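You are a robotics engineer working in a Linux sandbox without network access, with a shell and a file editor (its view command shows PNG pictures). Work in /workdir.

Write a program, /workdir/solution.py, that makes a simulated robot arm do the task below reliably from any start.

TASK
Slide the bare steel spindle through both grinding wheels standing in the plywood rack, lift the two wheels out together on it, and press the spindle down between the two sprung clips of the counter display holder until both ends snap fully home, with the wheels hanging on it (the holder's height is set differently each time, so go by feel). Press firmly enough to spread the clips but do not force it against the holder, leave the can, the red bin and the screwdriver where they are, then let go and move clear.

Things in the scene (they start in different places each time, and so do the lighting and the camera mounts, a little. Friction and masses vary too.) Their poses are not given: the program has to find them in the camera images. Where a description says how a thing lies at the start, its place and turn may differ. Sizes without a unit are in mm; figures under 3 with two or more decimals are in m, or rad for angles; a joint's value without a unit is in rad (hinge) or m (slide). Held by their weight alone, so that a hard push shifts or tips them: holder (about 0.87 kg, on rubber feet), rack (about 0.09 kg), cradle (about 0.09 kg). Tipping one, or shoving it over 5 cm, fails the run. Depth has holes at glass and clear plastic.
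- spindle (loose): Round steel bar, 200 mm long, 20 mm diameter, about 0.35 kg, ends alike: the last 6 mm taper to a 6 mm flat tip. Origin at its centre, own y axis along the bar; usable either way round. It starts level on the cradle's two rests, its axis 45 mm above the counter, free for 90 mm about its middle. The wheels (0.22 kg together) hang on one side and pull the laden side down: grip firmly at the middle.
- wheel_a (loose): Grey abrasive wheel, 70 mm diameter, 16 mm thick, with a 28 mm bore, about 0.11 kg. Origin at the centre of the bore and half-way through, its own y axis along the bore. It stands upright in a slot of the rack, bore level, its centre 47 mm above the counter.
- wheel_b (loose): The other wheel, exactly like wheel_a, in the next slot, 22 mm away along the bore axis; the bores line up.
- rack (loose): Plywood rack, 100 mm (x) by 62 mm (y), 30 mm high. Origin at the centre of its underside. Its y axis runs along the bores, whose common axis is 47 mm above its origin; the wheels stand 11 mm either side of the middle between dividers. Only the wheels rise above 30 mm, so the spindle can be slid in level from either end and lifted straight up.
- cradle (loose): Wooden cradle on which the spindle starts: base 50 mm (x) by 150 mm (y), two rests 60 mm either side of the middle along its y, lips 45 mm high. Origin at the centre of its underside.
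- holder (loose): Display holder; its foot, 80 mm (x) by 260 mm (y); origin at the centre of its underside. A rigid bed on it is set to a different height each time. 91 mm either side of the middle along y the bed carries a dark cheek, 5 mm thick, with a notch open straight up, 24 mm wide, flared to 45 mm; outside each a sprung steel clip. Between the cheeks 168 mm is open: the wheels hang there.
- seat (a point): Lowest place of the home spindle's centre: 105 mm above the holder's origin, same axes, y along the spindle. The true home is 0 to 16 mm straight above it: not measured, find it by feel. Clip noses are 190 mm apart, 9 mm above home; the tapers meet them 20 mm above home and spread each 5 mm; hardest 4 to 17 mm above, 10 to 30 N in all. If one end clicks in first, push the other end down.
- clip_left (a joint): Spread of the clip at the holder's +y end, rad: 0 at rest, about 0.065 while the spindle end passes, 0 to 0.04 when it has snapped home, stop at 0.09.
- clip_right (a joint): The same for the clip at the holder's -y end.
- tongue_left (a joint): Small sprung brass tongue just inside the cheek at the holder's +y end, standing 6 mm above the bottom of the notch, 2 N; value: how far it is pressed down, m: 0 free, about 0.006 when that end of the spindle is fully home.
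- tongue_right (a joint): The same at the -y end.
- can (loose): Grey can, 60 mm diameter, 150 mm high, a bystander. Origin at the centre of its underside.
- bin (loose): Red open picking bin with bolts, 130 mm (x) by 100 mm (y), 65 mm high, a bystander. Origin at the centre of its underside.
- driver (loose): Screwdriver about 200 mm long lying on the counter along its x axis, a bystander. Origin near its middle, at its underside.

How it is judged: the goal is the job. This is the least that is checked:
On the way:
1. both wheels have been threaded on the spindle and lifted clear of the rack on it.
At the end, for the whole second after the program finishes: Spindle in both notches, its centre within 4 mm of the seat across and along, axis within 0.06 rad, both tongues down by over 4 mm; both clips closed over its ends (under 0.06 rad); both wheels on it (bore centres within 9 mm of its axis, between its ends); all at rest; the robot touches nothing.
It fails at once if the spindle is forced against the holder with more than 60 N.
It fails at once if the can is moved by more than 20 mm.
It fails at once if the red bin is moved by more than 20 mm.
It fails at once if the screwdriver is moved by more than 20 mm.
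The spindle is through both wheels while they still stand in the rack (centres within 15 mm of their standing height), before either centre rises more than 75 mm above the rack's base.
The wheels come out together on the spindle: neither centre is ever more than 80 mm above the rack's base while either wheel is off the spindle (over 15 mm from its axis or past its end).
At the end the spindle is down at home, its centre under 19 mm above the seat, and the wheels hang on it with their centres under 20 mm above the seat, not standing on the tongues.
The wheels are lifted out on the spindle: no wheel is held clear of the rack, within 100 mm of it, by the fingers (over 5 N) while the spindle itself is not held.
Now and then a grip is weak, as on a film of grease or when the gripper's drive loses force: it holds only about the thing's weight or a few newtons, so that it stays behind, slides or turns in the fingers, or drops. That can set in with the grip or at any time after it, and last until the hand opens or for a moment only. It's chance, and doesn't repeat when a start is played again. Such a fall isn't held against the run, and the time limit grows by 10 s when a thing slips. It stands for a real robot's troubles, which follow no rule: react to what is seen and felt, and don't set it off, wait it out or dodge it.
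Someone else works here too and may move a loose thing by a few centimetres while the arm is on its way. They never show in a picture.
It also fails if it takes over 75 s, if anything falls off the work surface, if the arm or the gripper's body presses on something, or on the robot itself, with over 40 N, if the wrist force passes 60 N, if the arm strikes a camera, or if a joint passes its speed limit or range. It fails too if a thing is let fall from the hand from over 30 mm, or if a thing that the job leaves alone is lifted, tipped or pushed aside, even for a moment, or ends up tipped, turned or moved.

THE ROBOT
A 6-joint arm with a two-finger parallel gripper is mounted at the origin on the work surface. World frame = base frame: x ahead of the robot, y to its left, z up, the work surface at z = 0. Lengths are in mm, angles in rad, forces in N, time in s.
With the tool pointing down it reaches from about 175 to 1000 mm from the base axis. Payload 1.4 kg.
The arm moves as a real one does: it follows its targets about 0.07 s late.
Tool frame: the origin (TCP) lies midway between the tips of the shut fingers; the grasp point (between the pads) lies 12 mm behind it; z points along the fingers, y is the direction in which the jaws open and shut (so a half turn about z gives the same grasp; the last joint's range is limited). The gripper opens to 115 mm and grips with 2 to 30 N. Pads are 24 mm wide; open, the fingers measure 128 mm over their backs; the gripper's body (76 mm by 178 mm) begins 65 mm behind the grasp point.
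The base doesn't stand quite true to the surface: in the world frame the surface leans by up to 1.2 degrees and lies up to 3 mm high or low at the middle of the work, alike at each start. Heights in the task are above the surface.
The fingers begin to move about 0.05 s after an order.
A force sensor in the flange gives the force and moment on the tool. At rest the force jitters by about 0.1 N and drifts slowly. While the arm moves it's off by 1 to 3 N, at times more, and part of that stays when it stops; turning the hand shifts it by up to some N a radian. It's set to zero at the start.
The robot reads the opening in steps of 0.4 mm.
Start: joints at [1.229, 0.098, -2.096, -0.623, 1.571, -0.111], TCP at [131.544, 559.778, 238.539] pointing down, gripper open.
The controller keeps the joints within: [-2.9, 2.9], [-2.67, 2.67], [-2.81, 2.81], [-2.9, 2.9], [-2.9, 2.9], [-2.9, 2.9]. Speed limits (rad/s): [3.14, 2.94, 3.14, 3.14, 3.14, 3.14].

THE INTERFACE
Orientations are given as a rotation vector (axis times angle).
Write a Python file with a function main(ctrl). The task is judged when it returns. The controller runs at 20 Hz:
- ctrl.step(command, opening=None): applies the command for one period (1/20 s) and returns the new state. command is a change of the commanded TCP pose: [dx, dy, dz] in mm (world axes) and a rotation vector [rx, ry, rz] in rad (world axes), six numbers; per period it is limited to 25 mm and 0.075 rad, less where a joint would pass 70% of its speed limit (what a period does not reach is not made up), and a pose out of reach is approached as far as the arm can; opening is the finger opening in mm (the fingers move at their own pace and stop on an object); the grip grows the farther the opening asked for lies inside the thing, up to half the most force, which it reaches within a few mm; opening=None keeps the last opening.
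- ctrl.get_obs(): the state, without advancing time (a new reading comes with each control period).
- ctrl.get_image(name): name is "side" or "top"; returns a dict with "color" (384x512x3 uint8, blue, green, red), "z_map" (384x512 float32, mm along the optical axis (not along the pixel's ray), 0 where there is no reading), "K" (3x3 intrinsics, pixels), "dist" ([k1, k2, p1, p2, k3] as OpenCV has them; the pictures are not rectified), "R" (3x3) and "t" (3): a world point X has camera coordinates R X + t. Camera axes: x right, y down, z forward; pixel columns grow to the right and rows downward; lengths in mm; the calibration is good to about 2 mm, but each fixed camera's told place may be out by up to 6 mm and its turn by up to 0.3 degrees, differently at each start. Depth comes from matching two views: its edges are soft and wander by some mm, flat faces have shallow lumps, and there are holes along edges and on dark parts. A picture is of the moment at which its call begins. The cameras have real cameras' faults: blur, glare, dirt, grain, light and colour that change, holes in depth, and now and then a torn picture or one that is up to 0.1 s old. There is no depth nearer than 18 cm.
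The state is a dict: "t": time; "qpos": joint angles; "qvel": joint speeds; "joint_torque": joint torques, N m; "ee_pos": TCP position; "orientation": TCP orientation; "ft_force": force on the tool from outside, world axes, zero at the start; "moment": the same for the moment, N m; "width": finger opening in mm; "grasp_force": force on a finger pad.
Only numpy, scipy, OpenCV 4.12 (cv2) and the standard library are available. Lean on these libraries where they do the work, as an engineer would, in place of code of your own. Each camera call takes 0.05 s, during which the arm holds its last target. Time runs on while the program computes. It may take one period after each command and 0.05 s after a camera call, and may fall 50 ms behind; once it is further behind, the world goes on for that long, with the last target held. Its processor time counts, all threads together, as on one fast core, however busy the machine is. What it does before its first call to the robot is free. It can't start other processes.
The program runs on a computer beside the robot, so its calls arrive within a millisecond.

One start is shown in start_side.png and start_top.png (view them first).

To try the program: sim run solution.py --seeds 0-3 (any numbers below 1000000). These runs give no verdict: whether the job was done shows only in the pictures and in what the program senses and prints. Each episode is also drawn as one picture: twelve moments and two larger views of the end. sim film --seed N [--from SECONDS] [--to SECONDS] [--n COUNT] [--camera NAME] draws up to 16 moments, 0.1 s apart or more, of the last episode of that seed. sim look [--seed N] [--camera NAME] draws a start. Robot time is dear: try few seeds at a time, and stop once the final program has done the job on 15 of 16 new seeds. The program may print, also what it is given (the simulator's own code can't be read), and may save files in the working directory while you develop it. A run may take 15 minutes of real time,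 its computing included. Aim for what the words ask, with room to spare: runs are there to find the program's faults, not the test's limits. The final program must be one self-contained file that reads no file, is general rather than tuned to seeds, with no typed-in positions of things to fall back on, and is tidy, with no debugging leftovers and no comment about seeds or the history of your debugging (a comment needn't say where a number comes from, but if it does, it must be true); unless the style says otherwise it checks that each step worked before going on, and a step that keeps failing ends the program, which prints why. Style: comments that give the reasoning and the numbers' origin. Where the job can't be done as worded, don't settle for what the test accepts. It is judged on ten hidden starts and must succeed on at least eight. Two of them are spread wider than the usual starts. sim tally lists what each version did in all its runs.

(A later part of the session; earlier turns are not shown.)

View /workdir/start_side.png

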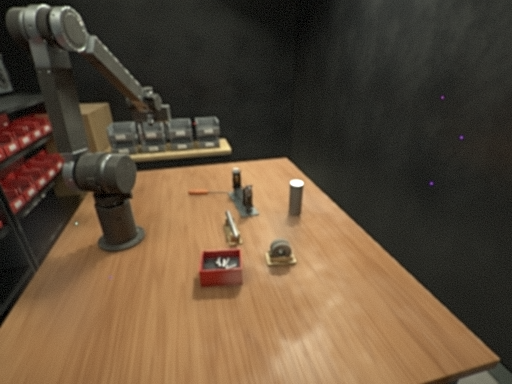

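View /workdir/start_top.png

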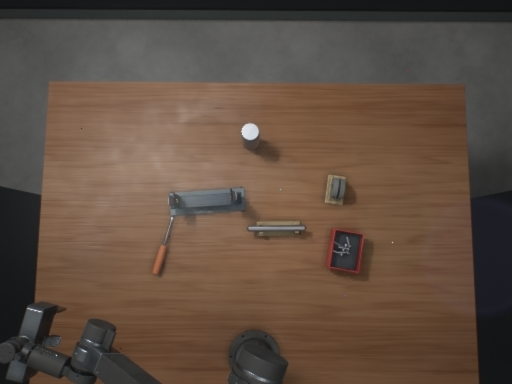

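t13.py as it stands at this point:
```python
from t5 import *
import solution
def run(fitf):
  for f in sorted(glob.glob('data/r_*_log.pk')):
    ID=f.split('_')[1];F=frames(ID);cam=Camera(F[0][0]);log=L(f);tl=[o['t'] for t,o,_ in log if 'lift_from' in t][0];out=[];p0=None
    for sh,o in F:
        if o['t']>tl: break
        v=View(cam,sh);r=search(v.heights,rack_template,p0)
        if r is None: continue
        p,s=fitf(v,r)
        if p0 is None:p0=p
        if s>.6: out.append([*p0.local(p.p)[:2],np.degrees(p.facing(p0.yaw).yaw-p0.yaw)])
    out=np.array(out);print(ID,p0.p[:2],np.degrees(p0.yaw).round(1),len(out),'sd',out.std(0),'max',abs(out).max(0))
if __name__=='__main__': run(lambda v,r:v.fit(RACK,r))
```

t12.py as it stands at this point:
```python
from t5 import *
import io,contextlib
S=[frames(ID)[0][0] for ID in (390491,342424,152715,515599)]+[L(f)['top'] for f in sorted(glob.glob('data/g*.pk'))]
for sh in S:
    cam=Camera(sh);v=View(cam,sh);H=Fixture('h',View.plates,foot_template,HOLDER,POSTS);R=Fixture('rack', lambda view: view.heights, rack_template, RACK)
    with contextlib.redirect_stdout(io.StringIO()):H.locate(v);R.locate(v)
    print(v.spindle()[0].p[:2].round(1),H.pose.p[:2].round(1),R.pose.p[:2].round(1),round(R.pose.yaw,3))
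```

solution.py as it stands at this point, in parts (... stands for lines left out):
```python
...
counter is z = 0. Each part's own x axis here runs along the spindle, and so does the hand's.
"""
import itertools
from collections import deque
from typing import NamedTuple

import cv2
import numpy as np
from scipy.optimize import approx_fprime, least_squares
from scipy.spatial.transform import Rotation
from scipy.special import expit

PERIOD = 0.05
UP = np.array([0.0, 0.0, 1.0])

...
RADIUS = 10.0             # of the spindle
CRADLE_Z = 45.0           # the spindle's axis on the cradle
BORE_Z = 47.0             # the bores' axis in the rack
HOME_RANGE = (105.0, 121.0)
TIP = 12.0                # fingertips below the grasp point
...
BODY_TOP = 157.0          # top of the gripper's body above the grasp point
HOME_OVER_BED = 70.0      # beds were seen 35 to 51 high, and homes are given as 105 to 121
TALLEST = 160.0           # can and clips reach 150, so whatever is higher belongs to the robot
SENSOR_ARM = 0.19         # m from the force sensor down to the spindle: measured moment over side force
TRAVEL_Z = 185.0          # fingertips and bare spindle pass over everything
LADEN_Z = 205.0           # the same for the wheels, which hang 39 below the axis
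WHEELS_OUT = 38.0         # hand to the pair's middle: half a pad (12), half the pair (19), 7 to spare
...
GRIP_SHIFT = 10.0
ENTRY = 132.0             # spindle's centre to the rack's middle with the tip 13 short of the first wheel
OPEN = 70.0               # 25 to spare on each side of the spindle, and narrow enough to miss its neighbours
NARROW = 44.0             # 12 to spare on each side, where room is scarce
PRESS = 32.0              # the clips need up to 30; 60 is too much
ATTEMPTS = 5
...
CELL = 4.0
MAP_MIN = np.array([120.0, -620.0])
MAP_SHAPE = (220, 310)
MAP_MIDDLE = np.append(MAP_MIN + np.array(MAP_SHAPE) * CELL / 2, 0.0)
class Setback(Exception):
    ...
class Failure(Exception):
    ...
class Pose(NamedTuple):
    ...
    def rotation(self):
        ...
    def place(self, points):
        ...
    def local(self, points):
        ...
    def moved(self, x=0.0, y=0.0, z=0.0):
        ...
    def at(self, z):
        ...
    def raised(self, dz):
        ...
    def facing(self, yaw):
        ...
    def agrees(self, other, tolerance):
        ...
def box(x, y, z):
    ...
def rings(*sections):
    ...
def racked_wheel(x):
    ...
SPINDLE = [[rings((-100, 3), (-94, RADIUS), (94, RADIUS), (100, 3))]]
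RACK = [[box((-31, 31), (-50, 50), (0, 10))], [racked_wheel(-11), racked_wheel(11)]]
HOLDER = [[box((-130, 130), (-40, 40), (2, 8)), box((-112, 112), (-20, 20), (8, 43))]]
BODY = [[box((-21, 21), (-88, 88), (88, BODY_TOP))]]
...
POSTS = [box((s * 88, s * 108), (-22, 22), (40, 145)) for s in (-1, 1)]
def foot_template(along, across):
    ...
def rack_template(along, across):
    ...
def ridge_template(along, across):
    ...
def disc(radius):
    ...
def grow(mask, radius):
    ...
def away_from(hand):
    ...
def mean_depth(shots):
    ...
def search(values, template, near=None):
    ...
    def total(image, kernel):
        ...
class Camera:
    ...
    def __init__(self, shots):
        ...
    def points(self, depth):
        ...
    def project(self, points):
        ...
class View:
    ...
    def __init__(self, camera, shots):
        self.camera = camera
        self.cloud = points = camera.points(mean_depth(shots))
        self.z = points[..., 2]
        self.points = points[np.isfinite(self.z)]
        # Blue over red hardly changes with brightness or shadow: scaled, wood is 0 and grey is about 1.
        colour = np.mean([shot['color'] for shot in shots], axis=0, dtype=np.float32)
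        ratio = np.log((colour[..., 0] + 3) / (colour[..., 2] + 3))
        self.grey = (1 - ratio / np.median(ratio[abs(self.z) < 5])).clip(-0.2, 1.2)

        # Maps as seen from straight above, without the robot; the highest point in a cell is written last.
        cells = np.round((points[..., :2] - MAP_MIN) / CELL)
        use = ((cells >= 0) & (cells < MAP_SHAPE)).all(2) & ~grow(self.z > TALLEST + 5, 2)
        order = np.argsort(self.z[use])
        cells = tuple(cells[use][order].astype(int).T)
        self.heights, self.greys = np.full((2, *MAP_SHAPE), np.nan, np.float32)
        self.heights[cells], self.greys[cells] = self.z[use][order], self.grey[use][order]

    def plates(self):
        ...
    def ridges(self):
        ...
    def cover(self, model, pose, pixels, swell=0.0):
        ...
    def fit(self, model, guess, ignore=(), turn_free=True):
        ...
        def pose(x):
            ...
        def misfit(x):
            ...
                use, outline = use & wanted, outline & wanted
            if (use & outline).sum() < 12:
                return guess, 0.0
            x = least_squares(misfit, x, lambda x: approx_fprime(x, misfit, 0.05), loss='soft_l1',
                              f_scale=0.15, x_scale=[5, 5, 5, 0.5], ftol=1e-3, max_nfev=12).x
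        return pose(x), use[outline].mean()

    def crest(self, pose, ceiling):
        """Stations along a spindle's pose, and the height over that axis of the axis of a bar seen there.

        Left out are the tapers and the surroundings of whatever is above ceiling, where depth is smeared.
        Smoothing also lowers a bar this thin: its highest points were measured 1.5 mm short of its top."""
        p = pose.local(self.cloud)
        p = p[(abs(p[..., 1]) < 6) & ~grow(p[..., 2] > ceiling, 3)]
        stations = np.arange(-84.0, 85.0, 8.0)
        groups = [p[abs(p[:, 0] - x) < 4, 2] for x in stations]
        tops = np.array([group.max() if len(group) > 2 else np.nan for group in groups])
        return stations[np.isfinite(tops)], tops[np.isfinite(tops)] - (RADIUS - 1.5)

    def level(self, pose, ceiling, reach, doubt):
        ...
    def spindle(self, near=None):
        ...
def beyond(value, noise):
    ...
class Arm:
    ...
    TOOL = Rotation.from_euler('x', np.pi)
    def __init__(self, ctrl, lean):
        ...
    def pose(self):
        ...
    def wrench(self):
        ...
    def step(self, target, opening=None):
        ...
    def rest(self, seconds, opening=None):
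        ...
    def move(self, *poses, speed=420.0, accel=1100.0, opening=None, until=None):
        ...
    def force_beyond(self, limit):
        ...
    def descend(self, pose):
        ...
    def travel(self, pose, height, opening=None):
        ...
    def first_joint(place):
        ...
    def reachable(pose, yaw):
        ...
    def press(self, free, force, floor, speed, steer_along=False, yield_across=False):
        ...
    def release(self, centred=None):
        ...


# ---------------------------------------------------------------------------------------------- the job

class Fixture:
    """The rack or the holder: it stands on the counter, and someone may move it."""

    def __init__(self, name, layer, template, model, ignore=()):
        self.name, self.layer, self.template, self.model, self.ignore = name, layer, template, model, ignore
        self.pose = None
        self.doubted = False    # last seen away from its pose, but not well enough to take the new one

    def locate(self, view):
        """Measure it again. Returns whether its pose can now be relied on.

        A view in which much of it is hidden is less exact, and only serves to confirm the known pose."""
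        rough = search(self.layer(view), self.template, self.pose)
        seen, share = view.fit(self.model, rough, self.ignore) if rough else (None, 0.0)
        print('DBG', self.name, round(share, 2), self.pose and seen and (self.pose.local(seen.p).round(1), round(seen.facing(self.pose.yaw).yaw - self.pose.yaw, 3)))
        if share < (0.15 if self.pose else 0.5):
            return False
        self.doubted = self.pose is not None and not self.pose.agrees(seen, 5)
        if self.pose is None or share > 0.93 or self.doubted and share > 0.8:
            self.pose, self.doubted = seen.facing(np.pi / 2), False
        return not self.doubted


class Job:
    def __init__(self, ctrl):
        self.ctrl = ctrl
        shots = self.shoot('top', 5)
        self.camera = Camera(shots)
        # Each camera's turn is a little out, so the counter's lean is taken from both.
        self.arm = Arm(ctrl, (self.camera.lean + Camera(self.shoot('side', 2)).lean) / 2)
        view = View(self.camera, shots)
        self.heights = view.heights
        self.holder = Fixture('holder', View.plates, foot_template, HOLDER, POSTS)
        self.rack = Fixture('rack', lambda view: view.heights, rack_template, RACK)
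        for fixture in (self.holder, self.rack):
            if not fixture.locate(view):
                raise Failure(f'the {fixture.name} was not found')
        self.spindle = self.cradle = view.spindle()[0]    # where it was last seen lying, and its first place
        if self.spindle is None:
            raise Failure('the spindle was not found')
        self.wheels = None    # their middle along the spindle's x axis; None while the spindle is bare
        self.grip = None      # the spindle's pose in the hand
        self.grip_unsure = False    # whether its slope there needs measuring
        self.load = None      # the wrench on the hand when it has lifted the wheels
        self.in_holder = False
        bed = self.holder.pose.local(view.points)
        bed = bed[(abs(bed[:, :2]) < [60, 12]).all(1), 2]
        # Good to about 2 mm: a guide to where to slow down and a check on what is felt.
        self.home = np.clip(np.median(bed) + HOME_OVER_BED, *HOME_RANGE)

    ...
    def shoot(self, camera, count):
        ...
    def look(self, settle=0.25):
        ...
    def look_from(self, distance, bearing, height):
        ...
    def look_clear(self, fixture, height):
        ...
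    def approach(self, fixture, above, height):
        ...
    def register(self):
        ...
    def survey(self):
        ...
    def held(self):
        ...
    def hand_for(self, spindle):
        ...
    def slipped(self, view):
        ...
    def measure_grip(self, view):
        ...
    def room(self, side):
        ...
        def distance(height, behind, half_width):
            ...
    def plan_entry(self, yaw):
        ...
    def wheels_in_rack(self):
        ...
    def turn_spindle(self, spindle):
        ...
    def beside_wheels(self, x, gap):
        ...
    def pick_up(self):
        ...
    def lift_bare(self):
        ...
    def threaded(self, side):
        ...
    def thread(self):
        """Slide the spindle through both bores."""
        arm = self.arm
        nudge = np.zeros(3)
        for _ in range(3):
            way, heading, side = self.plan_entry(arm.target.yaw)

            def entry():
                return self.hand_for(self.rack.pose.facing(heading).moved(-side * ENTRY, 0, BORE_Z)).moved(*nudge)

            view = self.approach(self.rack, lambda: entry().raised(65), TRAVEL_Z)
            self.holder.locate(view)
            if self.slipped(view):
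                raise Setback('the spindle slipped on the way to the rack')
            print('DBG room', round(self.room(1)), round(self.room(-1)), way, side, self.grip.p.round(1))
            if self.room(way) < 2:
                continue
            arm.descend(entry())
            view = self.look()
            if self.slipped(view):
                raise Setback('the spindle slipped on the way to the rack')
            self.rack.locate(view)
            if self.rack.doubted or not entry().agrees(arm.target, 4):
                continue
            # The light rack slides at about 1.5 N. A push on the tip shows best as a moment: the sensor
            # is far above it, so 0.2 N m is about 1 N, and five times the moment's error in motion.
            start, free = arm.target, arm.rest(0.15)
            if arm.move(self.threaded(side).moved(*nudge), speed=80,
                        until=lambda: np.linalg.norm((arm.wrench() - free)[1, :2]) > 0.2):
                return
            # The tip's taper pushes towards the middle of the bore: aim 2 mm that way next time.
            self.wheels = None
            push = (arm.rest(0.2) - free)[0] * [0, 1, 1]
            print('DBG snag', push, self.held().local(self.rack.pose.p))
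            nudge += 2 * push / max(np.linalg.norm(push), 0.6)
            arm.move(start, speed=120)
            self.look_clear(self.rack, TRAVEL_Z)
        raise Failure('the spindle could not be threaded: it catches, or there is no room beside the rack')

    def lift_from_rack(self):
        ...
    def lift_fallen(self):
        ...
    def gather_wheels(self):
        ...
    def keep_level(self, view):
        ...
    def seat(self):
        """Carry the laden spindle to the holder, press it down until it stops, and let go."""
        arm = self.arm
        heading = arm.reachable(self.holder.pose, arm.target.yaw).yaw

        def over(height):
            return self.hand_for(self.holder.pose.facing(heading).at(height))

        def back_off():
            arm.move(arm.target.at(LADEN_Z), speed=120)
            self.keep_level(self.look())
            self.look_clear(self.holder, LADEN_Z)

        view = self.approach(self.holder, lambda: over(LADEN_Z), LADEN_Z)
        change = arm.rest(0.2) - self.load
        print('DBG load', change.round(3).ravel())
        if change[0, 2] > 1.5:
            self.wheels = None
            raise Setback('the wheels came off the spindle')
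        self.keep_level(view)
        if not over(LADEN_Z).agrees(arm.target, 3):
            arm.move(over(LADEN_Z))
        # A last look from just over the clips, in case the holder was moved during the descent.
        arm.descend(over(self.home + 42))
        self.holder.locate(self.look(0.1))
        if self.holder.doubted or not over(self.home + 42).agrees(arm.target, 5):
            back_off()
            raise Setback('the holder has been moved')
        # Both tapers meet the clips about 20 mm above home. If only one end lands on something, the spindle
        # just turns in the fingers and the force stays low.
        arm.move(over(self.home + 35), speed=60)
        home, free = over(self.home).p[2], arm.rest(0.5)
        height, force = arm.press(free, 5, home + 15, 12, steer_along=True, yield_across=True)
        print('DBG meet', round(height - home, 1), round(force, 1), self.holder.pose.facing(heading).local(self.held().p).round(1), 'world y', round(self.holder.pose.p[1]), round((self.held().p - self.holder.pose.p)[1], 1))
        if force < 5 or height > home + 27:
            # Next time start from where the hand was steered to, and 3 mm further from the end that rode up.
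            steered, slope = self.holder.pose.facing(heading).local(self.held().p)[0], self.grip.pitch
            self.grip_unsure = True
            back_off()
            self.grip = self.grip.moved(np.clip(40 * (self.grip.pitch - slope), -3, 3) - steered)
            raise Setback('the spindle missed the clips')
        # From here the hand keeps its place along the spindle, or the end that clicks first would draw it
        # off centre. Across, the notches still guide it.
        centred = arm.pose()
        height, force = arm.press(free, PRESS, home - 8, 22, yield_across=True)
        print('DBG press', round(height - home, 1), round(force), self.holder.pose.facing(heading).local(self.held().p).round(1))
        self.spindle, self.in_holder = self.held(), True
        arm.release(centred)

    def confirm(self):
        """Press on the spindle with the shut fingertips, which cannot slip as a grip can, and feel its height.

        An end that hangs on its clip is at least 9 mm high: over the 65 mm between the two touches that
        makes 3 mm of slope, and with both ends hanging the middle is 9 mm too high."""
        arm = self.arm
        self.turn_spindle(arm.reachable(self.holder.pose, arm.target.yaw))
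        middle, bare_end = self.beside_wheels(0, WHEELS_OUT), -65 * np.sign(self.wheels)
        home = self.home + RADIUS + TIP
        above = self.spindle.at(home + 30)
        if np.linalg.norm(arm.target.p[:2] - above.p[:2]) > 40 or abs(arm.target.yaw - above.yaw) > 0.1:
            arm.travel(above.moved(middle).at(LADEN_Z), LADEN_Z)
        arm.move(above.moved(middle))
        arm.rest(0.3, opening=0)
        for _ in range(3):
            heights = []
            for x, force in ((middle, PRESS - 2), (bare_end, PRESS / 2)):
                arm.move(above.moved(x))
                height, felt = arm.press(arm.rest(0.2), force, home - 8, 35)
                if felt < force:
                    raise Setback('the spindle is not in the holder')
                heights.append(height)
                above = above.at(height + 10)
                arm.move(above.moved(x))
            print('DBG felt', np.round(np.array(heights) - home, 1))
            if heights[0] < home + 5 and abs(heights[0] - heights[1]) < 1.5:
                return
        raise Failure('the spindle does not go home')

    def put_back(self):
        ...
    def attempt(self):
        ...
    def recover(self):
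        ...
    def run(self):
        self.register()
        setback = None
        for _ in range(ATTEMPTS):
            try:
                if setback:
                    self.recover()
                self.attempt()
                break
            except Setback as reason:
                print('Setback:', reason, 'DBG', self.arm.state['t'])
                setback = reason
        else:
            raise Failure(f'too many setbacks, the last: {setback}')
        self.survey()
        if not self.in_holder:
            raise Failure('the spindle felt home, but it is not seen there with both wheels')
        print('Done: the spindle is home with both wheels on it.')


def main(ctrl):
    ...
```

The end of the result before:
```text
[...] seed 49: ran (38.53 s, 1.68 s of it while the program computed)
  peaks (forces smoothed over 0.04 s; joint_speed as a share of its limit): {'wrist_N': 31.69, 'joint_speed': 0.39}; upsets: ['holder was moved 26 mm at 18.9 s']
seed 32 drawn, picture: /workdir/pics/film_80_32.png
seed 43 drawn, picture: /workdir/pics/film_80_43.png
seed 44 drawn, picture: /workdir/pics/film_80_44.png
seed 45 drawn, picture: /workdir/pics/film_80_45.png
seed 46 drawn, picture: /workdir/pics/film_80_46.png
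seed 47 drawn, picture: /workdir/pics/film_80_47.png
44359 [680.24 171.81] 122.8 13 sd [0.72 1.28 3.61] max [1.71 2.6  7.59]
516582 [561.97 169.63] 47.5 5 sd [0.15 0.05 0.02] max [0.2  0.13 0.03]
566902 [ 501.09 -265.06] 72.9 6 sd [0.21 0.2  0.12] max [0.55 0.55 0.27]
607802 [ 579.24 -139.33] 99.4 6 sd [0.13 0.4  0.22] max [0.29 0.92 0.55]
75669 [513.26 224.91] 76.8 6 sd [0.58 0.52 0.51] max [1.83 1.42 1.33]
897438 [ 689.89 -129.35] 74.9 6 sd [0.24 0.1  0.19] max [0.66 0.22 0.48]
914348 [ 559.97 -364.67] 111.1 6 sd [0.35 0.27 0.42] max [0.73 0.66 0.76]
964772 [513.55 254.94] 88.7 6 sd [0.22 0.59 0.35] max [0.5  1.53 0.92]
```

```bash
cd /workdir; python3 - <<'E'
exec(open('edit.py').read())
rep("from scipy.optimize","from scipy.ndimage import map_coordinates\nfrom scipy.optimize")
rep('''        ratio = np.log(''','''        self.brightness = np.log(colour.mean(2) + 3)
        ratio = np.log(''')
rep('''    def crest(self''','''    def rack(self, rough):
        """Fit the rack. Its turn comes from the dark gap between the wheels, which glare does not wash out."""
        pose, share = self.fit(RACK, rough)
        angles = np.linspace(-1, 1, 21)
        arcs = np.array([[x, 35 * np.sin(a), BORE_Z + 35 * np.cos(a)] for x in (-9, 0, 9) for a in angles])
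        trials = [Pose(pose.moved(x).p, pose.yaw + turn)
                  for x in np.arange(-3.0, 3.1) for turn in np.radians(np.arange(-10.0, 10.1))]
        pixels = self.camera.project(np.vstack([trial.place(arcs) for trial in trials]))
        one, gap, other = map_coordinates(self.brightness, pixels.T[::-1]).reshape(len(trials), 3, -1).mean(2).T
        return self.fit(RACK, trials[np.argmax(one + other - 2 * gap)], turn_free=False) if share else (pose, share)

    def crest(self''')
save()
E
python3 - <<'E'
from t13 import *
run(lambda v,r:v.rack(r))
import time
for f in sorted(glob.glob('data/g*.pk')):
    sh=L(f)['top'];v=View(Camera(sh),sh);r=search(v.heights,rack_template);a=v.fit(RACK,r)[0];t=time.time();b=v.rack(r)[0];print(a.local(b.p)[:2],np.degrees(b.yaw-a.yaw).round(1),round(time.time()-t,2))
E
```

```text
44359 [680.28 171.87] 122.8 13 sd [0.7  0.99 0.62] max [1.61 2.59 1.62]
516582 [561.95 169.74] 48.5 5 sd [0.15 0.02 0.36] max [0.2  0.06 0.89]
566902 [ 501.23 -265.08] 73.9 6 sd [0.19 0.21 0.4 ] max [0.53 0.51 0.84]
607802 [ 579.24 -139.38] 97.4 6 sd [0.16 0.39 0.74] max [0.37 0.86 1.86]
75669 [513.25 224.91] 76.8 6 sd [0.58 0.48 0.7 ] max [1.83 1.34 1.33]
897438 [ 689.89 -129.35] 74.9 6 sd [0.24 0.1  0.28] max [0.65 0.23 0.52]
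914348 [ 559.97 -364.67] 111.1 6 sd [0.35 0.27 0.54] max [0.73 0.67 1.18]
964772 [513.67 254.88] 87.7 6 sd [0.21 0.68 0.57] max [0.44 1.69 0.87]
[0.12 0.23] 1.0 0.07
[ 0. -0.] 0.0 0.07
[-0.   -0.02] 0.0 0.07
[0.01 0.  ] -0.0 0.07
[ 0.02 -0.15] 0.0 0.08
[ 0.   -0.05] -0.0 0.08
[-0.02  0.07] -1.0 0.07
[-0.07 -0.29] -1.0 0.08
[-0.04  0.12] -2.0 0.07
[0.01 0.  ] 0.0 0.08
```

```bash
cd /workdir; python3 - <<'E'
exec(open('edit.py').read())
rep('''    def rack(self, rough):
        """Fit the rack. Its turn comes from the dark gap between the wheels, which glare does not wash out."""
        pose, share = self.fit(RACK, rough)
''','''    def holder(self, near):
        """The holder's pose, from the outline of its foot, and the share of that outline in view."""
        rough = search(self.plates(), foot_template, near)
        return self.fit(HOLDER, rough, POSTS) if rough else (None, 0.0)

    def rack(self, near):
        """The same for the rack. Its turn comes from the dark gap between the wheels, which survives glare."""
        rough = search(self.heights, rack_template, near)
        if rough is None:
            return None, 0.0
        pose = self.fit(RACK, rough)[0]
''')
rep("turn_free=False) if share else (pose, share)","turn_free=False)")
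rep('''    def __init__(self, name, layer, template, model, ignore=()):
        self.name, self.layer, self.template, self.model, self.ignore = name, layer, template, model, ignore
''','''    def __init__(self, name, measure):
        self.name, self.measure = name, measure
''')
rep('''        rough = search(self.layer(view), self.template, self.pose)
        seen, share = view.fit(self.model, rough, self.ignore) if rough else (None, 0.0)
''','''        seen, share = self.measure(view, self.pose)
''')
rep("View.plates, foot_template, HOLDER, POSTS)","View.holder)")
rep("lambda view: view.heights, rack_template, RACK)","View.rack)")
rep("arm.press(free, 5, home + 15,","arm.press(free, 5, home + 13,")
rep("        nudge = np.zeros(3)\n        for _ in range(3):","        nudge = np.zeros(3)\n        for _ in range(4):")
rep('''            if heights[0] < home + 5 and abs(heights[0] - heights[1]) < 1.5:
''','''            if heights[0] < home + 5 and abs(heights[0] - heights[1]) < 1.5:
                print(f'Felt the spindle {heights[0] - home:+.1f} mm from the expected home, '
                      f'level to {abs(heights[0] - heights[1]):.1f} mm.')
''')
rep("reason, 'DBG', self.arm.state['t'])","reason)")
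open('dbg_version.py','w').write(s)
s=''.join(l for l in s.splitlines(True) if 'DBG' not in l)
save()
E
cat solution.py; awk 'length>120' solution.py
```

```text
"""Thread the spindle through both grinding wheels and press it into the display holder.

Parts are found in the top camera: roughly by their shape in depth, then finely by their grey outline
against the wood. The camera's mounting error is taken out by letting it look at the gripper. Every step
is checked by sight or feel; after a setback the spindle is put down, found again and gripped anew.

Units are mm, rad, N and s. Poses are in the counter's frame: the robot's frame, levelled so that the
counter is z = 0. Each part's own x axis here runs along the spindle, and so does the hand's.
"""
import itertools
from collections import deque
from typing import NamedTuple

import cv2
import numpy as np
from scipy.ndimage import map_coordinates
from scipy.optimize import approx_fprime, least_squares
from scipy.spatial.transform import Rotation
from scipy.special import expit

PERIOD = 0.05
UP = np.array([0.0, 0.0, 1.0])

# Sizes from the task's description.
RADIUS = 10.0             # of the spindle
CRADLE_Z = 45.0           # the spindle's axis on the cradle
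BORE_Z = 47.0             # the bores' axis in the rack
HOME_RANGE = (105.0, 121.0)
TIP = 12.0                # fingertips below the grasp point

# Sizes measured in depth pictures.
BODY_TOP = 157.0          # top of the gripper's body above the grasp point
HOME_OVER_BED = 70.0      # beds were seen 35 to 51 high, and homes are given as 105 to 121
TALLEST = 160.0           # can and clips reach 150, so whatever is higher belongs to the robot

SENSOR_ARM = 0.19         # m from the force sensor down to the spindle: measured moment over side force

TRAVEL_Z = 185.0          # fingertips and bare spindle pass over everything
LADEN_Z = 205.0           # the same for the wheels, which hang 39 below the axis
WHEELS_OUT = 38.0         # hand to the pair's middle: half a pad (12), half the pair (19), 7 to spare
# The pads were measured to resist only about 0.16 N m of twist, and the wheels make 0.08. Gripping this far
# towards their end, with the spindle's middle still between the pads, lets its own weight cancel 0.034.
GRIP_SHIFT = 10.0
ENTRY = 132.0             # spindle's centre to the rack's middle with the tip 13 short of the first wheel
OPEN = 70.0               # 25 to spare on each side of the spindle, and narrow enough to miss its neighbours
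NARROW = 44.0             # 12 to spare on each side, where room is scarce
PRESS = 32.0              # the clips need up to 30; 60 is too much
ATTEMPTS = 5

# The height map covers the counter in front of the robot in cells about one pixel large.
CELL = 4.0
MAP_MIN = np.array([120.0, -620.0])
MAP_SHAPE = (220, 310)
MAP_MIDDLE = np.append(MAP_MIN + np.array(MAP_SHAPE) * CELL / 2, 0.0)


class Setback(Exception):
    """A step went wrong in a way that a fresh look and a fresh grip may mend."""


class Failure(Exception):
    """The job cannot be finished."""


class Pose(NamedTuple):
    """A place, the heading of the x axis and that axis's slope (positive: the +x end is higher)."""
    p: np.ndarray
    yaw: float = 0.0
    pitch: float = 0.0

    @property
    def rotation(self):
        return Rotation.from_euler('ZY', [self.yaw, -self.pitch])

    def place(self, points):
        return self.rotation.apply(points) + self.p

    def local(self, points):
        return (points - self.p) @ self.rotation.as_matrix()

    def moved(self, x=0.0, y=0.0, z=0.0):
        return self._replace(p=self.place([x, y, z]))

    def at(self, z):
        return self._replace(p=np.append(self.p[:2], z))

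    def raised(self, dz):
        return self.at(self.p[2] + dz)

    def facing(self, yaw):
        """The same pose of an end-for-end symmetric part, described with the heading nearest to yaw."""
        half_turns = round((yaw - self.yaw) / np.pi)
        return Pose(self.p, self.yaw + half_turns * np.pi, self.pitch * (-1) ** (half_turns % 2))

    def agrees(self, other, tolerance):
        """Whether two poses of such a part lie within tolerance, a turn counting at an arm of 60 mm."""
        other = other.facing(self.yaw)
        return max(np.linalg.norm(other.p - self.p), 60 * abs(other.yaw - self.yaw),
                   60 * abs(other.pitch - self.pitch)) < tolerance


# ---------------------------------------------------------------------------------------------- models

def box(x, y, z):
    return np.array(list(itertools.product(x, y, z)), float)


def rings(*sections):
    """Points of a convex body turned about x, from (x, radius) pairs."""
    a = np.linspace(0, 2 * np.pi, 24, endpoint=False)
    return np.vstack([np.c_[np.full_like(a, x), r * np.cos(a), r * np.sin(a)] for x, r in sections])


def racked_wheel(x):
    """The part of a wheel that shows above the rack's dividers."""
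    points = rings((x - 8, 35), (x + 8, 35)) + BORE_Z * UP
    return points[points[:, 2] > 28]


# Outline models: one list of convex solids for each material, later ones hiding earlier ones.
# Sizes that the description does not give were measured in depth pictures.
SPINDLE = [[rings((-100, 3), (-94, RADIUS), (94, RADIUS), (100, 3))]]
RACK = [[box((-31, 31), (-50, 50), (0, 10))], [racked_wheel(-11), racked_wheel(11)]]
HOLDER = [[box((-130, 130), (-40, 40), (2, 8)), box((-112, 112), (-20, 20), (8, 43))]]
BODY = [[box((-21, 21), (-88, 88), (88, BODY_TOP))]]
# The holder's cheeks and clips are too dark and thin to show their colour, so their outline is not used.
POSTS = [box((s * 88, s * 108), (-22, 22), (40, 145)) for s in (-1, 1)]


# Search templates: given the distances from a part's middle along and across, each returns the value
# expected in the map and whether that cell counts.
def foot_template(along, across):
    return 1.0 * ((along < 130) & (across < 40)), (along < 142) & (across < 52)


def rack_template(along, across):
    height = np.select([(along < 19) & (across < 35), (along < 31) & (across < 50)],
                       [BORE_Z + np.sqrt((35 ** 2 - across ** 2).clip(0)), 15])
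    return height, (along < 44) & (across < 60)


def ridge_template(along, across):
    flanks = (along < 100) & (across > 15) & (across < 26)
    return 1.0 * ((along < 100) & (across < 9)), (along < 112) & (across < 9) | flanks


# ---------------------------------------------------------------------------------------------- vision

def disc(radius):
    return cv2.getStructuringElement(cv2.MORPH_ELLIPSE, (2 * radius + 1,) * 2)


def grow(mask, radius):
    return cv2.dilate(mask.astype(np.uint8), disc(radius)) > 0


def away_from(hand):
    """The map's cells that are out of reach of the hand and of what it holds."""
    return np.linalg.norm(np.dstack(np.indices(MAP_SHAPE)) * CELL + MAP_MIN - hand.p[:2], axis=2) > 125


def mean_depth(shots):
    """Average of the readings near each pixel's median, so that a torn picture drops out; NaN in holes."""
    z = np.sort([shot['z_map'] for shot in shots], axis=0)
    seen = (z > 0).sum(0)
    median = np.take_along_axis(z, (len(z) - 1 - seen // 2)[None], 0)
    good = (z > 0) & (abs(z - median) < 15)
    return np.where(2 * seen >= len(z), (z * good).sum(0) / good.sum(0).clip(1), np.nan)


def search(values, template, near=None):
    """Best match of a template in a map with NaN where unseen, everywhere or near a former pose.

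    Returns None unless the squared misfit is well under that of bare counter (which scores 1)."""
    margin = 38    # cells: half the largest template's diagonal
    if near is None:
        lo, hi, yaws = np.zeros(2, int), np.array(MAP_SHAPE), np.radians(np.arange(0, 180, 6))
    else:          # a thing may have been pushed by a few centimetres and turned a little
        cell = ((near.p[:2] - MAP_MIN) / CELL).astype(int)
        lo, hi = (cell - margin - 16).clip(0), cell + margin + 17
        yaws = near.yaw + np.radians(np.arange(-20, 21, 5))
    values = values[lo[0]:hi[0], lo[1]:hi[1]]
    window = np.ones(values.shape, bool) if near is None else (abs(np.indices(values.shape).T + lo - cell) <= 16).all(2).T
    seen, values = np.isfinite(values).astype(np.float32), np.nan_to_num(values).astype(np.float32)
    x, y = (np.indices((2 * margin + 1,) * 2) - margin) * CELL

    def total(image, kernel):
        return cv2.filter2D(image, -1, kernel.astype(np.float32), borderType=cv2.BORDER_CONSTANT)

    # The hand may hide much of a part near its former pose; elsewhere a hidden area must never pass for it.
    unseen_cost = 0.5 if near else 0.8
    best, best_cost = None, 0.68
    for yaw in yaws:
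        c, s = np.cos(yaw), np.sin(yaw)
        want, counts = template(abs(c * x + s * y), abs(c * y - s * x))
        want = want * counts
        misfit = total(values ** 2, counts) - 2 * total(values, want) + (1 - unseen_cost) * total(seen, want ** 2)
        cost = misfit / (want ** 2).sum() + unseen_cost
        cell = np.unravel_index(np.where(window, cost, np.inf).argmin(), cost.shape)
        if cost[cell] < best_cost:
            best, best_cost = Pose(np.append(MAP_MIN + (lo + cell) * CELL, 0.0), yaw), cost[cell]
    return best


class Camera:
    """A fixed camera whose pose is corrected so that the counter it sees is z = 0."""

    def __init__(self, shots):
        self.K, self.dist, self.R, self.t = (shots[0][key] for key in ('K', 'dist', 'R', 't'))
        v, u = np.indices(shots[0]['z_map'].shape, dtype=np.float32)
        xy = cv2.undistortPoints(np.dstack([u, v]).reshape(-1, 1, 2), self.K, self.dist)
        self.rays = np.dstack([xy.reshape(*u.shape, 2), np.ones_like(u)])
        p = self.points(mean_depth(shots))[::2, ::2].reshape(-1, 3) - MAP_MIDDLE
        p = p[(abs(p) < [300, 500, 30]).all(1)]
        basis, flat = np.c_[p[:, :2], np.ones(len(p))], np.ones(len(p), bool)
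        for band in (12, 7, 5, 5):
            plane = np.linalg.lstsq(basis[flat], p[flat, 2], rcond=None)[0]
            flat = abs(basis @ plane - p[:, 2]) < band
        self.lean = np.array([plane[1], -plane[0], 0.0])
        level = Rotation.from_rotvec(self.lean).as_matrix()
        self.t = self.t + self.R @ (MAP_MIDDLE + plane[2] * UP - level @ MAP_MIDDLE)
        self.R = self.R @ level

    def points(self, depth):
        return (self.rays * depth[..., None] - self.t) @ self.R

    def project(self, points):
        return cv2.projectPoints(points, cv2.Rodrigues(self.R)[0], self.t, self.K, self.dist)[0][:, 0]


class View:
    """A few pictures of a still scene, averaged."""

    def __init__(self, camera, shots):
        self.camera = camera
        self.cloud = points = camera.points(mean_depth(shots))
        self.z = points[..., 2]
        self.points = points[np.isfinite(self.z)]
        # Blue over red hardly changes with brightness or shadow: scaled, wood is 0 and grey is about 1.
        colour = np.mean([shot['color'] for shot in shots], axis=0, dtype=np.float32)
        self.brightness = np.log(colour.mean(2) + 3)
        ratio = np.log((colour[..., 0] + 3) / (colour[..., 2] + 3))
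        self.grey = (1 - ratio / np.median(ratio[abs(self.z) < 5])).clip(-0.2, 1.2)

        # Maps as seen from straight above, without the robot; the highest point in a cell is written last.
        cells = np.round((points[..., :2] - MAP_MIN) / CELL)
        use = ((cells >= 0) & (cells < MAP_SHAPE)).all(2) & ~grow(self.z > TALLEST + 5, 2)
        order = np.argsort(self.z[use])
        cells = tuple(cells[use][order].astype(int).T)
        self.heights, self.greys = np.full((2, *MAP_SHAPE), np.nan, np.float32)
        self.heights[cells], self.greys[cells] = self.z[use][order], self.grey[use][order]

    def plates(self):
        """Map of low grey things. Above 60 mm nothing counts, so that what is over the holder cannot mislead."""
        return np.where(self.heights < 60, (self.heights > 3) & (self.greys > 0.6), np.nan)

    def ridges(self):
        """Map of grey things that stand out from their surroundings and are under 36 mm wide."""
        filled = cv2.morphologyEx(np.nan_to_num(self.heights), cv2.MORPH_CLOSE, disc(1))
        ridge = (cv2.morphologyEx(filled, cv2.MORPH_TOPHAT, disc(4)) > 10) & (self.greys > 0.55)
        return np.where(np.isfinite(self.heights), ridge, np.nan)

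    def cover(self, model, pose, pixels, swell=0.0):
        """How much of each pixel each material covers, with edges as soft as the camera's."""
        layers = []
        for solids in model:
            bare = 1.0
            for solid in solids:
                hull = cv2.convexHull(self.camera.project(pose.place(solid)).astype(np.float32))[:, 0]
                side = np.roll(hull, -1, 0) - hull
                normal = side[:, ::-1] * [1, -1] / np.linalg.norm(side, axis=1, keepdims=True)
                outside = (pixels @ normal.T - (hull * normal).sum(1)).max(-1)
                bare = bare * expit((outside - swell) / 0.5)
            layers = [layer * bare for layer in layers] + [1 - bare]
        return np.array(layers)

    def fit(self, model, guess, ignore=(), turn_free=True):
        """Shift and turn a model until its outline matches the greyness picture.

        Returns the pose and the share of the outline that could be used."""
        solids = guess.place(np.vstack(sum(model, [])))
        corners = self.camera.project(solids)
        lo, hi = (corners.min(0) - 12).clip(0).astype(int), (corners.max(0) + 12).clip(0).astype(int)
        grey, z = (image[lo[1]:hi[1], lo[0]:hi[0]] for image in (self.grey, self.z))
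        if grey.size == 0:
            return guess, 0.0
        pixels = np.dstack(np.indices(grey.shape)[::-1]) + lo
        hidden = grow(z > solids[:, 2].max() + 60, 2)
        # Unknowns: x, y, turn (as mm at a 100 mm arm) and a swelling of the outline in pixels, which
        # absorbs the bleeding of colour. Weak springs hold whatever the picture leaves open.
        springs = np.array([0.02, 0.02, 0.02 if turn_free else 30.0, 2.0])

        def pose(x):
            return Pose(guess.p + [x[0], x[1], 0], guess.yaw + x[2] / 100, guess.pitch)

        def misfit(x):
            # Each material's greyness is free, and so is a slope in the background, for glare.
            layers = self.cover(model, pose(x), pixels[use], x[3])
            bare = 1 - layers.sum(0)
            basis = np.c_[layers.T, bare, bare[:, None] * (pixels[use] - lo)]
            levels = np.linalg.lstsq(basis, grey[use], rcond=None)[0]
            return np.r_[basis @ levels - grey[use], springs * x]

        x = np.zeros(4)
        for _ in range(2):
            inside = self.cover(model, pose(x), pixels).sum(0) > 0.5
            other_grey_things = (grey > 0.65) & ~(z < 6) & ~grow(inside, 3)
            use = grow(inside, 4) & ~grow(other_grey_things, 5) & ~hidden
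            outline = grow(inside, 1) & ~inside
            if ignore:
                wanted = self.cover([ignore], pose(x), pixels, 2.0)[0] < 0.5
                use, outline = use & wanted, outline & wanted
            if (use & outline).sum() < 12:
                return guess, 0.0
            x = least_squares(misfit, x, lambda x: approx_fprime(x, misfit, 0.05), loss='soft_l1',
< truncated lines 316-693 >
...    self.grip = Pose(hand.local(seen.p) * [1, 0, 1], 0.0, seen.pitch - hand.pitch)

    def room(self, side):
        """Clearance of the spindle and the hand when threading along the rack's x axis (1) or against it."""
        def distance(height, behind, half_width):
            tall = cv2.medianBlur((self.heights > height).astype(np.uint8), 3)
            p = self.rack.pose.local(np.insert(np.argwhere(tall) * CELL + MAP_MIN, 2, 0, axis=1))
            p = p[np.hypot(p[:, 0], p[:, 1]) > 65]    # not the rack itself
            x = -side * p[:, 0]
            gaps = np.hypot(np.maximum(-x, x - behind).clip(0), (abs(p[:, 1]) - half_width).clip(0))
            return gaps.min(initial=np.inf)
        # The fingertips pass 35 mm above the counter, the gripper's body 112 mm.
        return min(distance(27, ENTRY + 100, RADIUS), distance(27, ENTRY + 12, 20), distance(100, ENTRY + 55, 89))

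    def plan_entry(self, yaw):
        """Choose how to thread, for a hand now at yaw: along the rack's x axis (1) or against it, the
        hand's heading there, and the end of the spindle (1 or -1) that goes first."""
        # Given room, come from the right: there the forearm does not hide the rack.
        way = 1 if self.room(1) >= min(self.room(-1), 20) else -1
        heading = Arm.reachable(self.rack.pose.moved(-way * ENTRY), yaw).yaw
        return way, heading, way * round(np.cos(heading - self.rack.pose.yaw))

    def wheels_in_rack(self):
        return np.linalg.norm(self.rack.pose.local(self.spindle.place([self.wheels, 0, 0])) - BORE_Z * UP) < 15

    def turn_spindle(self, spindle):
        """Adopt another description of the lying spindle's pose, which may be the other way round."""
        if self.wheels is not None and np.cos(spindle.yaw - self.spindle.yaw) < 0:
            self.wheels = -self.wheels
        self.spindle = spindle

    def beside_wheels(self, x, gap):
        """The place along the spindle nearest to x, counted towards the wheels, that is gap from their middle."""
        return np.sign(self.wheels) * min(x, abs(self.wheels) - gap)

    # ---- steps

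    def pick_up(self):
        """Grip the spindle where it lies, square in the fingers."""
        arm = self.arm
        self.turn_spindle(arm.reachable(self.spindle, arm.target.yaw))
        on_cradle = self.wheels is None and self.spindle.p[2] == CRADLE_Z
        if self.wheels is None:
            grasp = self.spindle.moved(GRIP_SHIFT * self.plan_entry(self.spindle.yaw)[2])
        else:
            # A fallen spindle slopes, which brings the fingertips down beside the rack: they need more room.
            grasp = self.spindle.moved(self.beside_wheels(GRIP_SHIFT, WHEELS_OUT + 12 * self.wheels_in_rack()))
        arm.travel(grasp.raised(50), TRAVEL_Z, OPEN if on_cradle else NARROW)
        if on_cradle:
            seen = self.look().spindle(self.spindle)[0]
            if seen and not Pose(seen.at(CRADLE_Z).p, seen.yaw).agrees(self.spindle, 7):
                raise Setback('the spindle is not where it was')
            self.cradle = self.spindle
        # On the bare counter the fingertips stop 3 mm short of it; the pads still reach past the axis.
        arm.descend(grasp.at(max(grasp.p[2], TIP + 3 + 12 * abs(grasp.pitch))))
        arm.rest(0.15)
        arm.rest(0.55, opening=0)
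        if abs(arm.state['width'] - 2 * RADIUS) > 3:
            raise Setback('the fingers did not close on the spindle')
        arm.holding = True
        self.grip, self.grip_unsure = Pose(arm.pose().local(self.spindle.p) * [1, 0, 1]), self.wheels is not None

    def lift_bare(self):
        """Lift the bare spindle clear and see that it has come up true."""
        arm = self.arm
        for end in (-1, 1):    # if it fell with a tip in a bore, draw that out first
            tip = self.spindle.moved(100 * end)
            if np.linalg.norm(self.rack.pose.local(tip.p) - BORE_Z * UP) < 30:
                level = Pose(tip.at(BORE_Z).p, tip.yaw).moved(-100 * end)
                self.spindle = level.moved(-55 * end)
                arm.move(self.hand_for(level), self.hand_for(self.spindle), speed=60)
        arm.move(self.hand_for(self.spindle.raised(35)._replace(pitch=0.0)), speed=120, accel=600)
        view = self.look()
        self.rack.locate(view)
        if self.slipped(view):
            raise Setback('the spindle slipped as it was lifted')

    def threaded(self, side):
        """The hand's pose with the spindle's end `side` through the racked wheels; notes their place on it."""
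        self.wheels = side * WHEELS_OUT - self.grip.p[0]
        return self.hand_for(self.rack.pose.facing(self.arm.target.yaw).moved(-self.wheels, 0, BORE_Z))

    def thread(self):
        """Slide the spindle through both bores."""
        arm = self.arm
        nudge = np.zeros(3)
        for _ in range(4):
            way, heading, side = self.plan_entry(arm.target.yaw)

            def entry():
                return self.hand_for(self.rack.pose.facing(heading).moved(-side * ENTRY, 0, BORE_Z)).moved(*nudge)

            view = self.approach(self.rack, lambda: entry().raised(65), TRAVEL_Z)
            self.holder.locate(view)
            if self.slipped(view):
                raise Setback('the spindle slipped on the way to the rack')
            if self.room(way) < 2:
                continue
            arm.descend(entry())
            view = self.look()
            if self.slipped(view):
                raise Setback('the spindle slipped on the way to the rack')
            self.rack.locate(view)
            if self.rack.doubted or not entry().agrees(arm.target, 4):
                continue
            # The light rack slides at about 1.5 N. A push on the tip shows best as a moment: the sensor
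            # is far above it, so 0.2 N m is about 1 N, and five times the moment's error in motion.
            start, free = arm.target, arm.rest(0.15)
            if arm.move(self.threaded(side).moved(*nudge), speed=80,
                        until=lambda: np.linalg.norm((arm.wrench() - free)[1, :2]) > 0.2):
                return
            # The tip's taper pushes towards the middle of the bore: aim 2 mm that way next time.
            self.wheels = None
            push = (arm.rest(0.2) - free)[0] * [0, 1, 1]
            nudge += 2 * push / max(np.linalg.norm(push), 0.6)
            arm.move(start, speed=120)
            self.look_clear(self.rack, TRAVEL_Z)
        raise Failure('the spindle could not be threaded: it catches, or there is no room beside the rack')

    def lift_from_rack(self):
        """Raise the wheels a little way in their slots, where they can be set back if the grip fails."""
        arm = self.arm
        start, bare = arm.target, arm.rest(0.3)
        arm.move(start.raised(18), speed=60)
        self.load = arm.rest(0.4)
        # The pair weighs 2.2 N. If the spindle turns in a weak grip, much of that stays on the rack.
        if (bare - self.load)[0, 2] < 1.4 or self.slipped(self.look(0.05)):
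            arm.move(start, speed=60)
            arm.release()
            raise Setback('the wheels did not come up on the spindle')

    def lift_fallen(self):
        """Take up a spindle that lies with the wheels on it: level it about them, then lift."""
        arm = self.arm
        level = Pose(self.spindle.place([self.wheels, 0, 0]), self.spindle.yaw).moved(-self.wheels)
        if self.wheels_in_rack():
            arm.move(self.hand_for(level.at(BORE_Z)), self.threaded(np.sign(self.wheels)), speed=50)
            self.lift_from_rack()
            return
        arm.move(self.hand_for(level.raised(25)), speed=60)
        self.load = arm.rest(0.3)
        if abs(self.wheels) > 56:    # their outer face must stay well inside the tongue, at 84
            self.gather_wheels()

    def gather_wheels(self):
        """Raise the laden end until the wheels slide back against the fingers, clear of the cheeks."""
        arm = self.arm
        level = self.held().at(LADEN_Z + 30)._replace(pitch=0.0)
        arm.move(self.hand_for(level))
        arm.move(self.hand_for(level._replace(pitch=0.6 * np.sign(self.wheels))))
        arm.rest(0.5)
        arm.move(self.hand_for(level))
        self.wheels = np.copysign(31, self.wheels) - self.grip.p[0]
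        self.load = arm.rest(0.3)

    def keep_level(self, view):
        """If the laden spindle has turned in the fingers, or may have, turn the hand until it is level."""
        if self.grip_unsure:
            self.measure_grip(view)
        elif not self.slipped(view):
            return
        spindle, self.grip_unsure = self.held(), False
        self.arm.move(self.hand_for(spindle._replace(pitch=0.0)))
        self.load = self.arm.rest(0.3)    # turning the hand shifts the sensor's zero
        if np.sign(self.wheels) * spindle.pitch < -0.2:    # steep enough for the wheels to have slid out
            self.gather_wheels()

    def seat(self):
        """Carry the laden spindle to the holder, press it down until it stops, and let go."""
        arm = self.arm
        heading = arm.reachable(self.holder.pose, arm.target.yaw).yaw

        def over(height):
            return self.hand_for(self.holder.pose.facing(heading).at(height))

        def back_off():
            arm.move(arm.target.at(LADEN_Z), speed=120)
            self.keep_level(self.look())
            self.look_clear(self.holder, LADEN_Z)

        view = self.approach(self.holder, lambda: over(LADEN_Z), LADEN_Z)
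        change = arm.rest(0.2) - self.load
        if change[0, 2] > 1.5:
            self.wheels = None
            raise Setback('the wheels came off the spindle')
        self.keep_level(view)
        if not over(LADEN_Z).agrees(arm.target, 3):
            arm.move(over(LADEN_Z))
        # A last look from just over the clips, in case the holder was moved during the descent.
        arm.descend(over(self.home + 42))
        self.holder.locate(self.look(0.1))
        if self.holder.doubted or not over(self.home + 42).agrees(arm.target, 5):
            back_off()
            raise Setback('the holder has been moved')
        # Both tapers meet the clips about 20 mm above home. If only one end lands on something, the spindle
        # just turns in the fingers and the force stays low.
        arm.move(over(self.home + 35), speed=60)
        home, free = over(self.home).p[2], arm.rest(0.5)
        height, force = arm.press(free, 5, home + 13, 12, steer_along=True, yield_across=True)
        if force < 5 or height > home + 27:
            # Next time start from where the hand was steered to, and 3 mm further from the end that rode up.
            steered, slope = self.holder.pose.facing(heading).local(self.held().p)[0], self.grip.pitch
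            self.grip_unsure = True
            back_off()
            self.grip = self.grip.moved(np.clip(40 * (self.grip.pitch - slope), -3, 3) - steered)
            raise Setback('the spindle missed the clips')
        # From here the hand keeps its place along the spindle, or the end that clicks first would draw it
        # off centre. Across, the notches still guide it.
        centred = arm.pose()
        height, force = arm.press(free, PRESS, home - 8, 22, yield_across=True)
        self.spindle, self.in_holder = self.held(), True
        arm.release(centred)

    def confirm(self):
        """Press on the spindle with the shut fingertips, which cannot slip as a grip can, and feel its height.

        An end that hangs on its clip is at least 9 mm high: over the 65 mm between the two touches that
        makes 3 mm of slope, and with both ends hanging the middle is 9 mm too high."""
        arm = self.arm
        self.turn_spindle(arm.reachable(self.holder.pose, arm.target.yaw))
        middle, bare_end = self.beside_wheels(0, WHEELS_OUT), -65 * np.sign(self.wheels)
        home = self.home + RADIUS + TIP
        above = self.spindle.at(home + 30)
        if np.linalg.norm(arm.target.p[:2] - above.p[:2]) > 40 or abs(arm.target.yaw - above.yaw) > 0.1:
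            arm.travel(above.moved(middle).at(LADEN_Z), LADEN_Z)
        arm.move(above.moved(middle))
        arm.rest(0.3, opening=0)
        for _ in range(3):
            heights = []
            for x, force in ((middle, PRESS - 2), (bare_end, PRESS / 2)):
                arm.move(above.moved(x))
                height, felt = arm.press(arm.rest(0.2), force, home - 8, 35)
                if felt < force:
                    raise Setback('the spindle is not in the holder')
                heights.append(height)
                above = above.at(height + 10)
                arm.move(above.moved(x))
            if heights[0] < home + 5 and abs(heights[0] - heights[1]) < 1.5:
                print(f'Felt the spindle {heights[0] - home:+.1f} mm from the expected home, '
                      f'level to {abs(heights[0] - heights[1]):.1f} mm.')
                return
        raise Failure('the spindle does not go home')

    def put_back(self):
        """Lay the bare spindle on its cradle, so that it can be gripped anew."""
        arm = self.arm
        arm.travel(self.hand_for(arm.reachable(self.cradle, arm.target.yaw).raised(25)), TRAVEL_Z)
        arm.press(arm.rest(0.25), 5, CRADLE_Z - 15, 30, yield_across=True)    # 5 N: more than its weight
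        arm.release()

    def attempt(self):
        """Carry on from whatever state things are in."""
        arm = self.arm
        if not arm.holding and not self.in_holder:
            self.pick_up()
            if self.wheels is None:
                self.lift_bare()
                self.thread()
                self.lift_from_rack()
            else:
                self.lift_fallen()
        if arm.holding:
            self.seat()
        self.confirm()

    def recover(self):
        """Get back to a known state. A laden spindle that is still held stays in the hand."""
        arm = self.arm
        if arm.holding and self.wheels is None:
            self.put_back()
        if not arm.holding:
            arm.rest(0.3, opening=max(NARROW, arm.state['width']))
            self.survey()

    def run(self):
        self.register()
        setback = None
        for _ in range(ATTEMPTS):
            try:
                if setback:
                    self.recover()
                self.attempt()
                break
            except Setback as reason:
                print('Setback:', reason)
                setback = reason
        else:
            raise Failure(f'too many setbacks, the last: {setback}')
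        self.survey()
        if not self.in_holder:
            raise Failure('the spindle felt home, but it is not seen there with both wheels')
        print('Done: the spindle is home with both wheels on it.')


def main(ctrl):
    try:
        Job(ctrl).run()
    except (Failure, Setback) as reason:
        print('Stopped:', reason)
    window = np.ones(values.shape, bool) if near is None else (abs(np.indices(values.shape).T + lo - cell) <= 16).all(2).T
```

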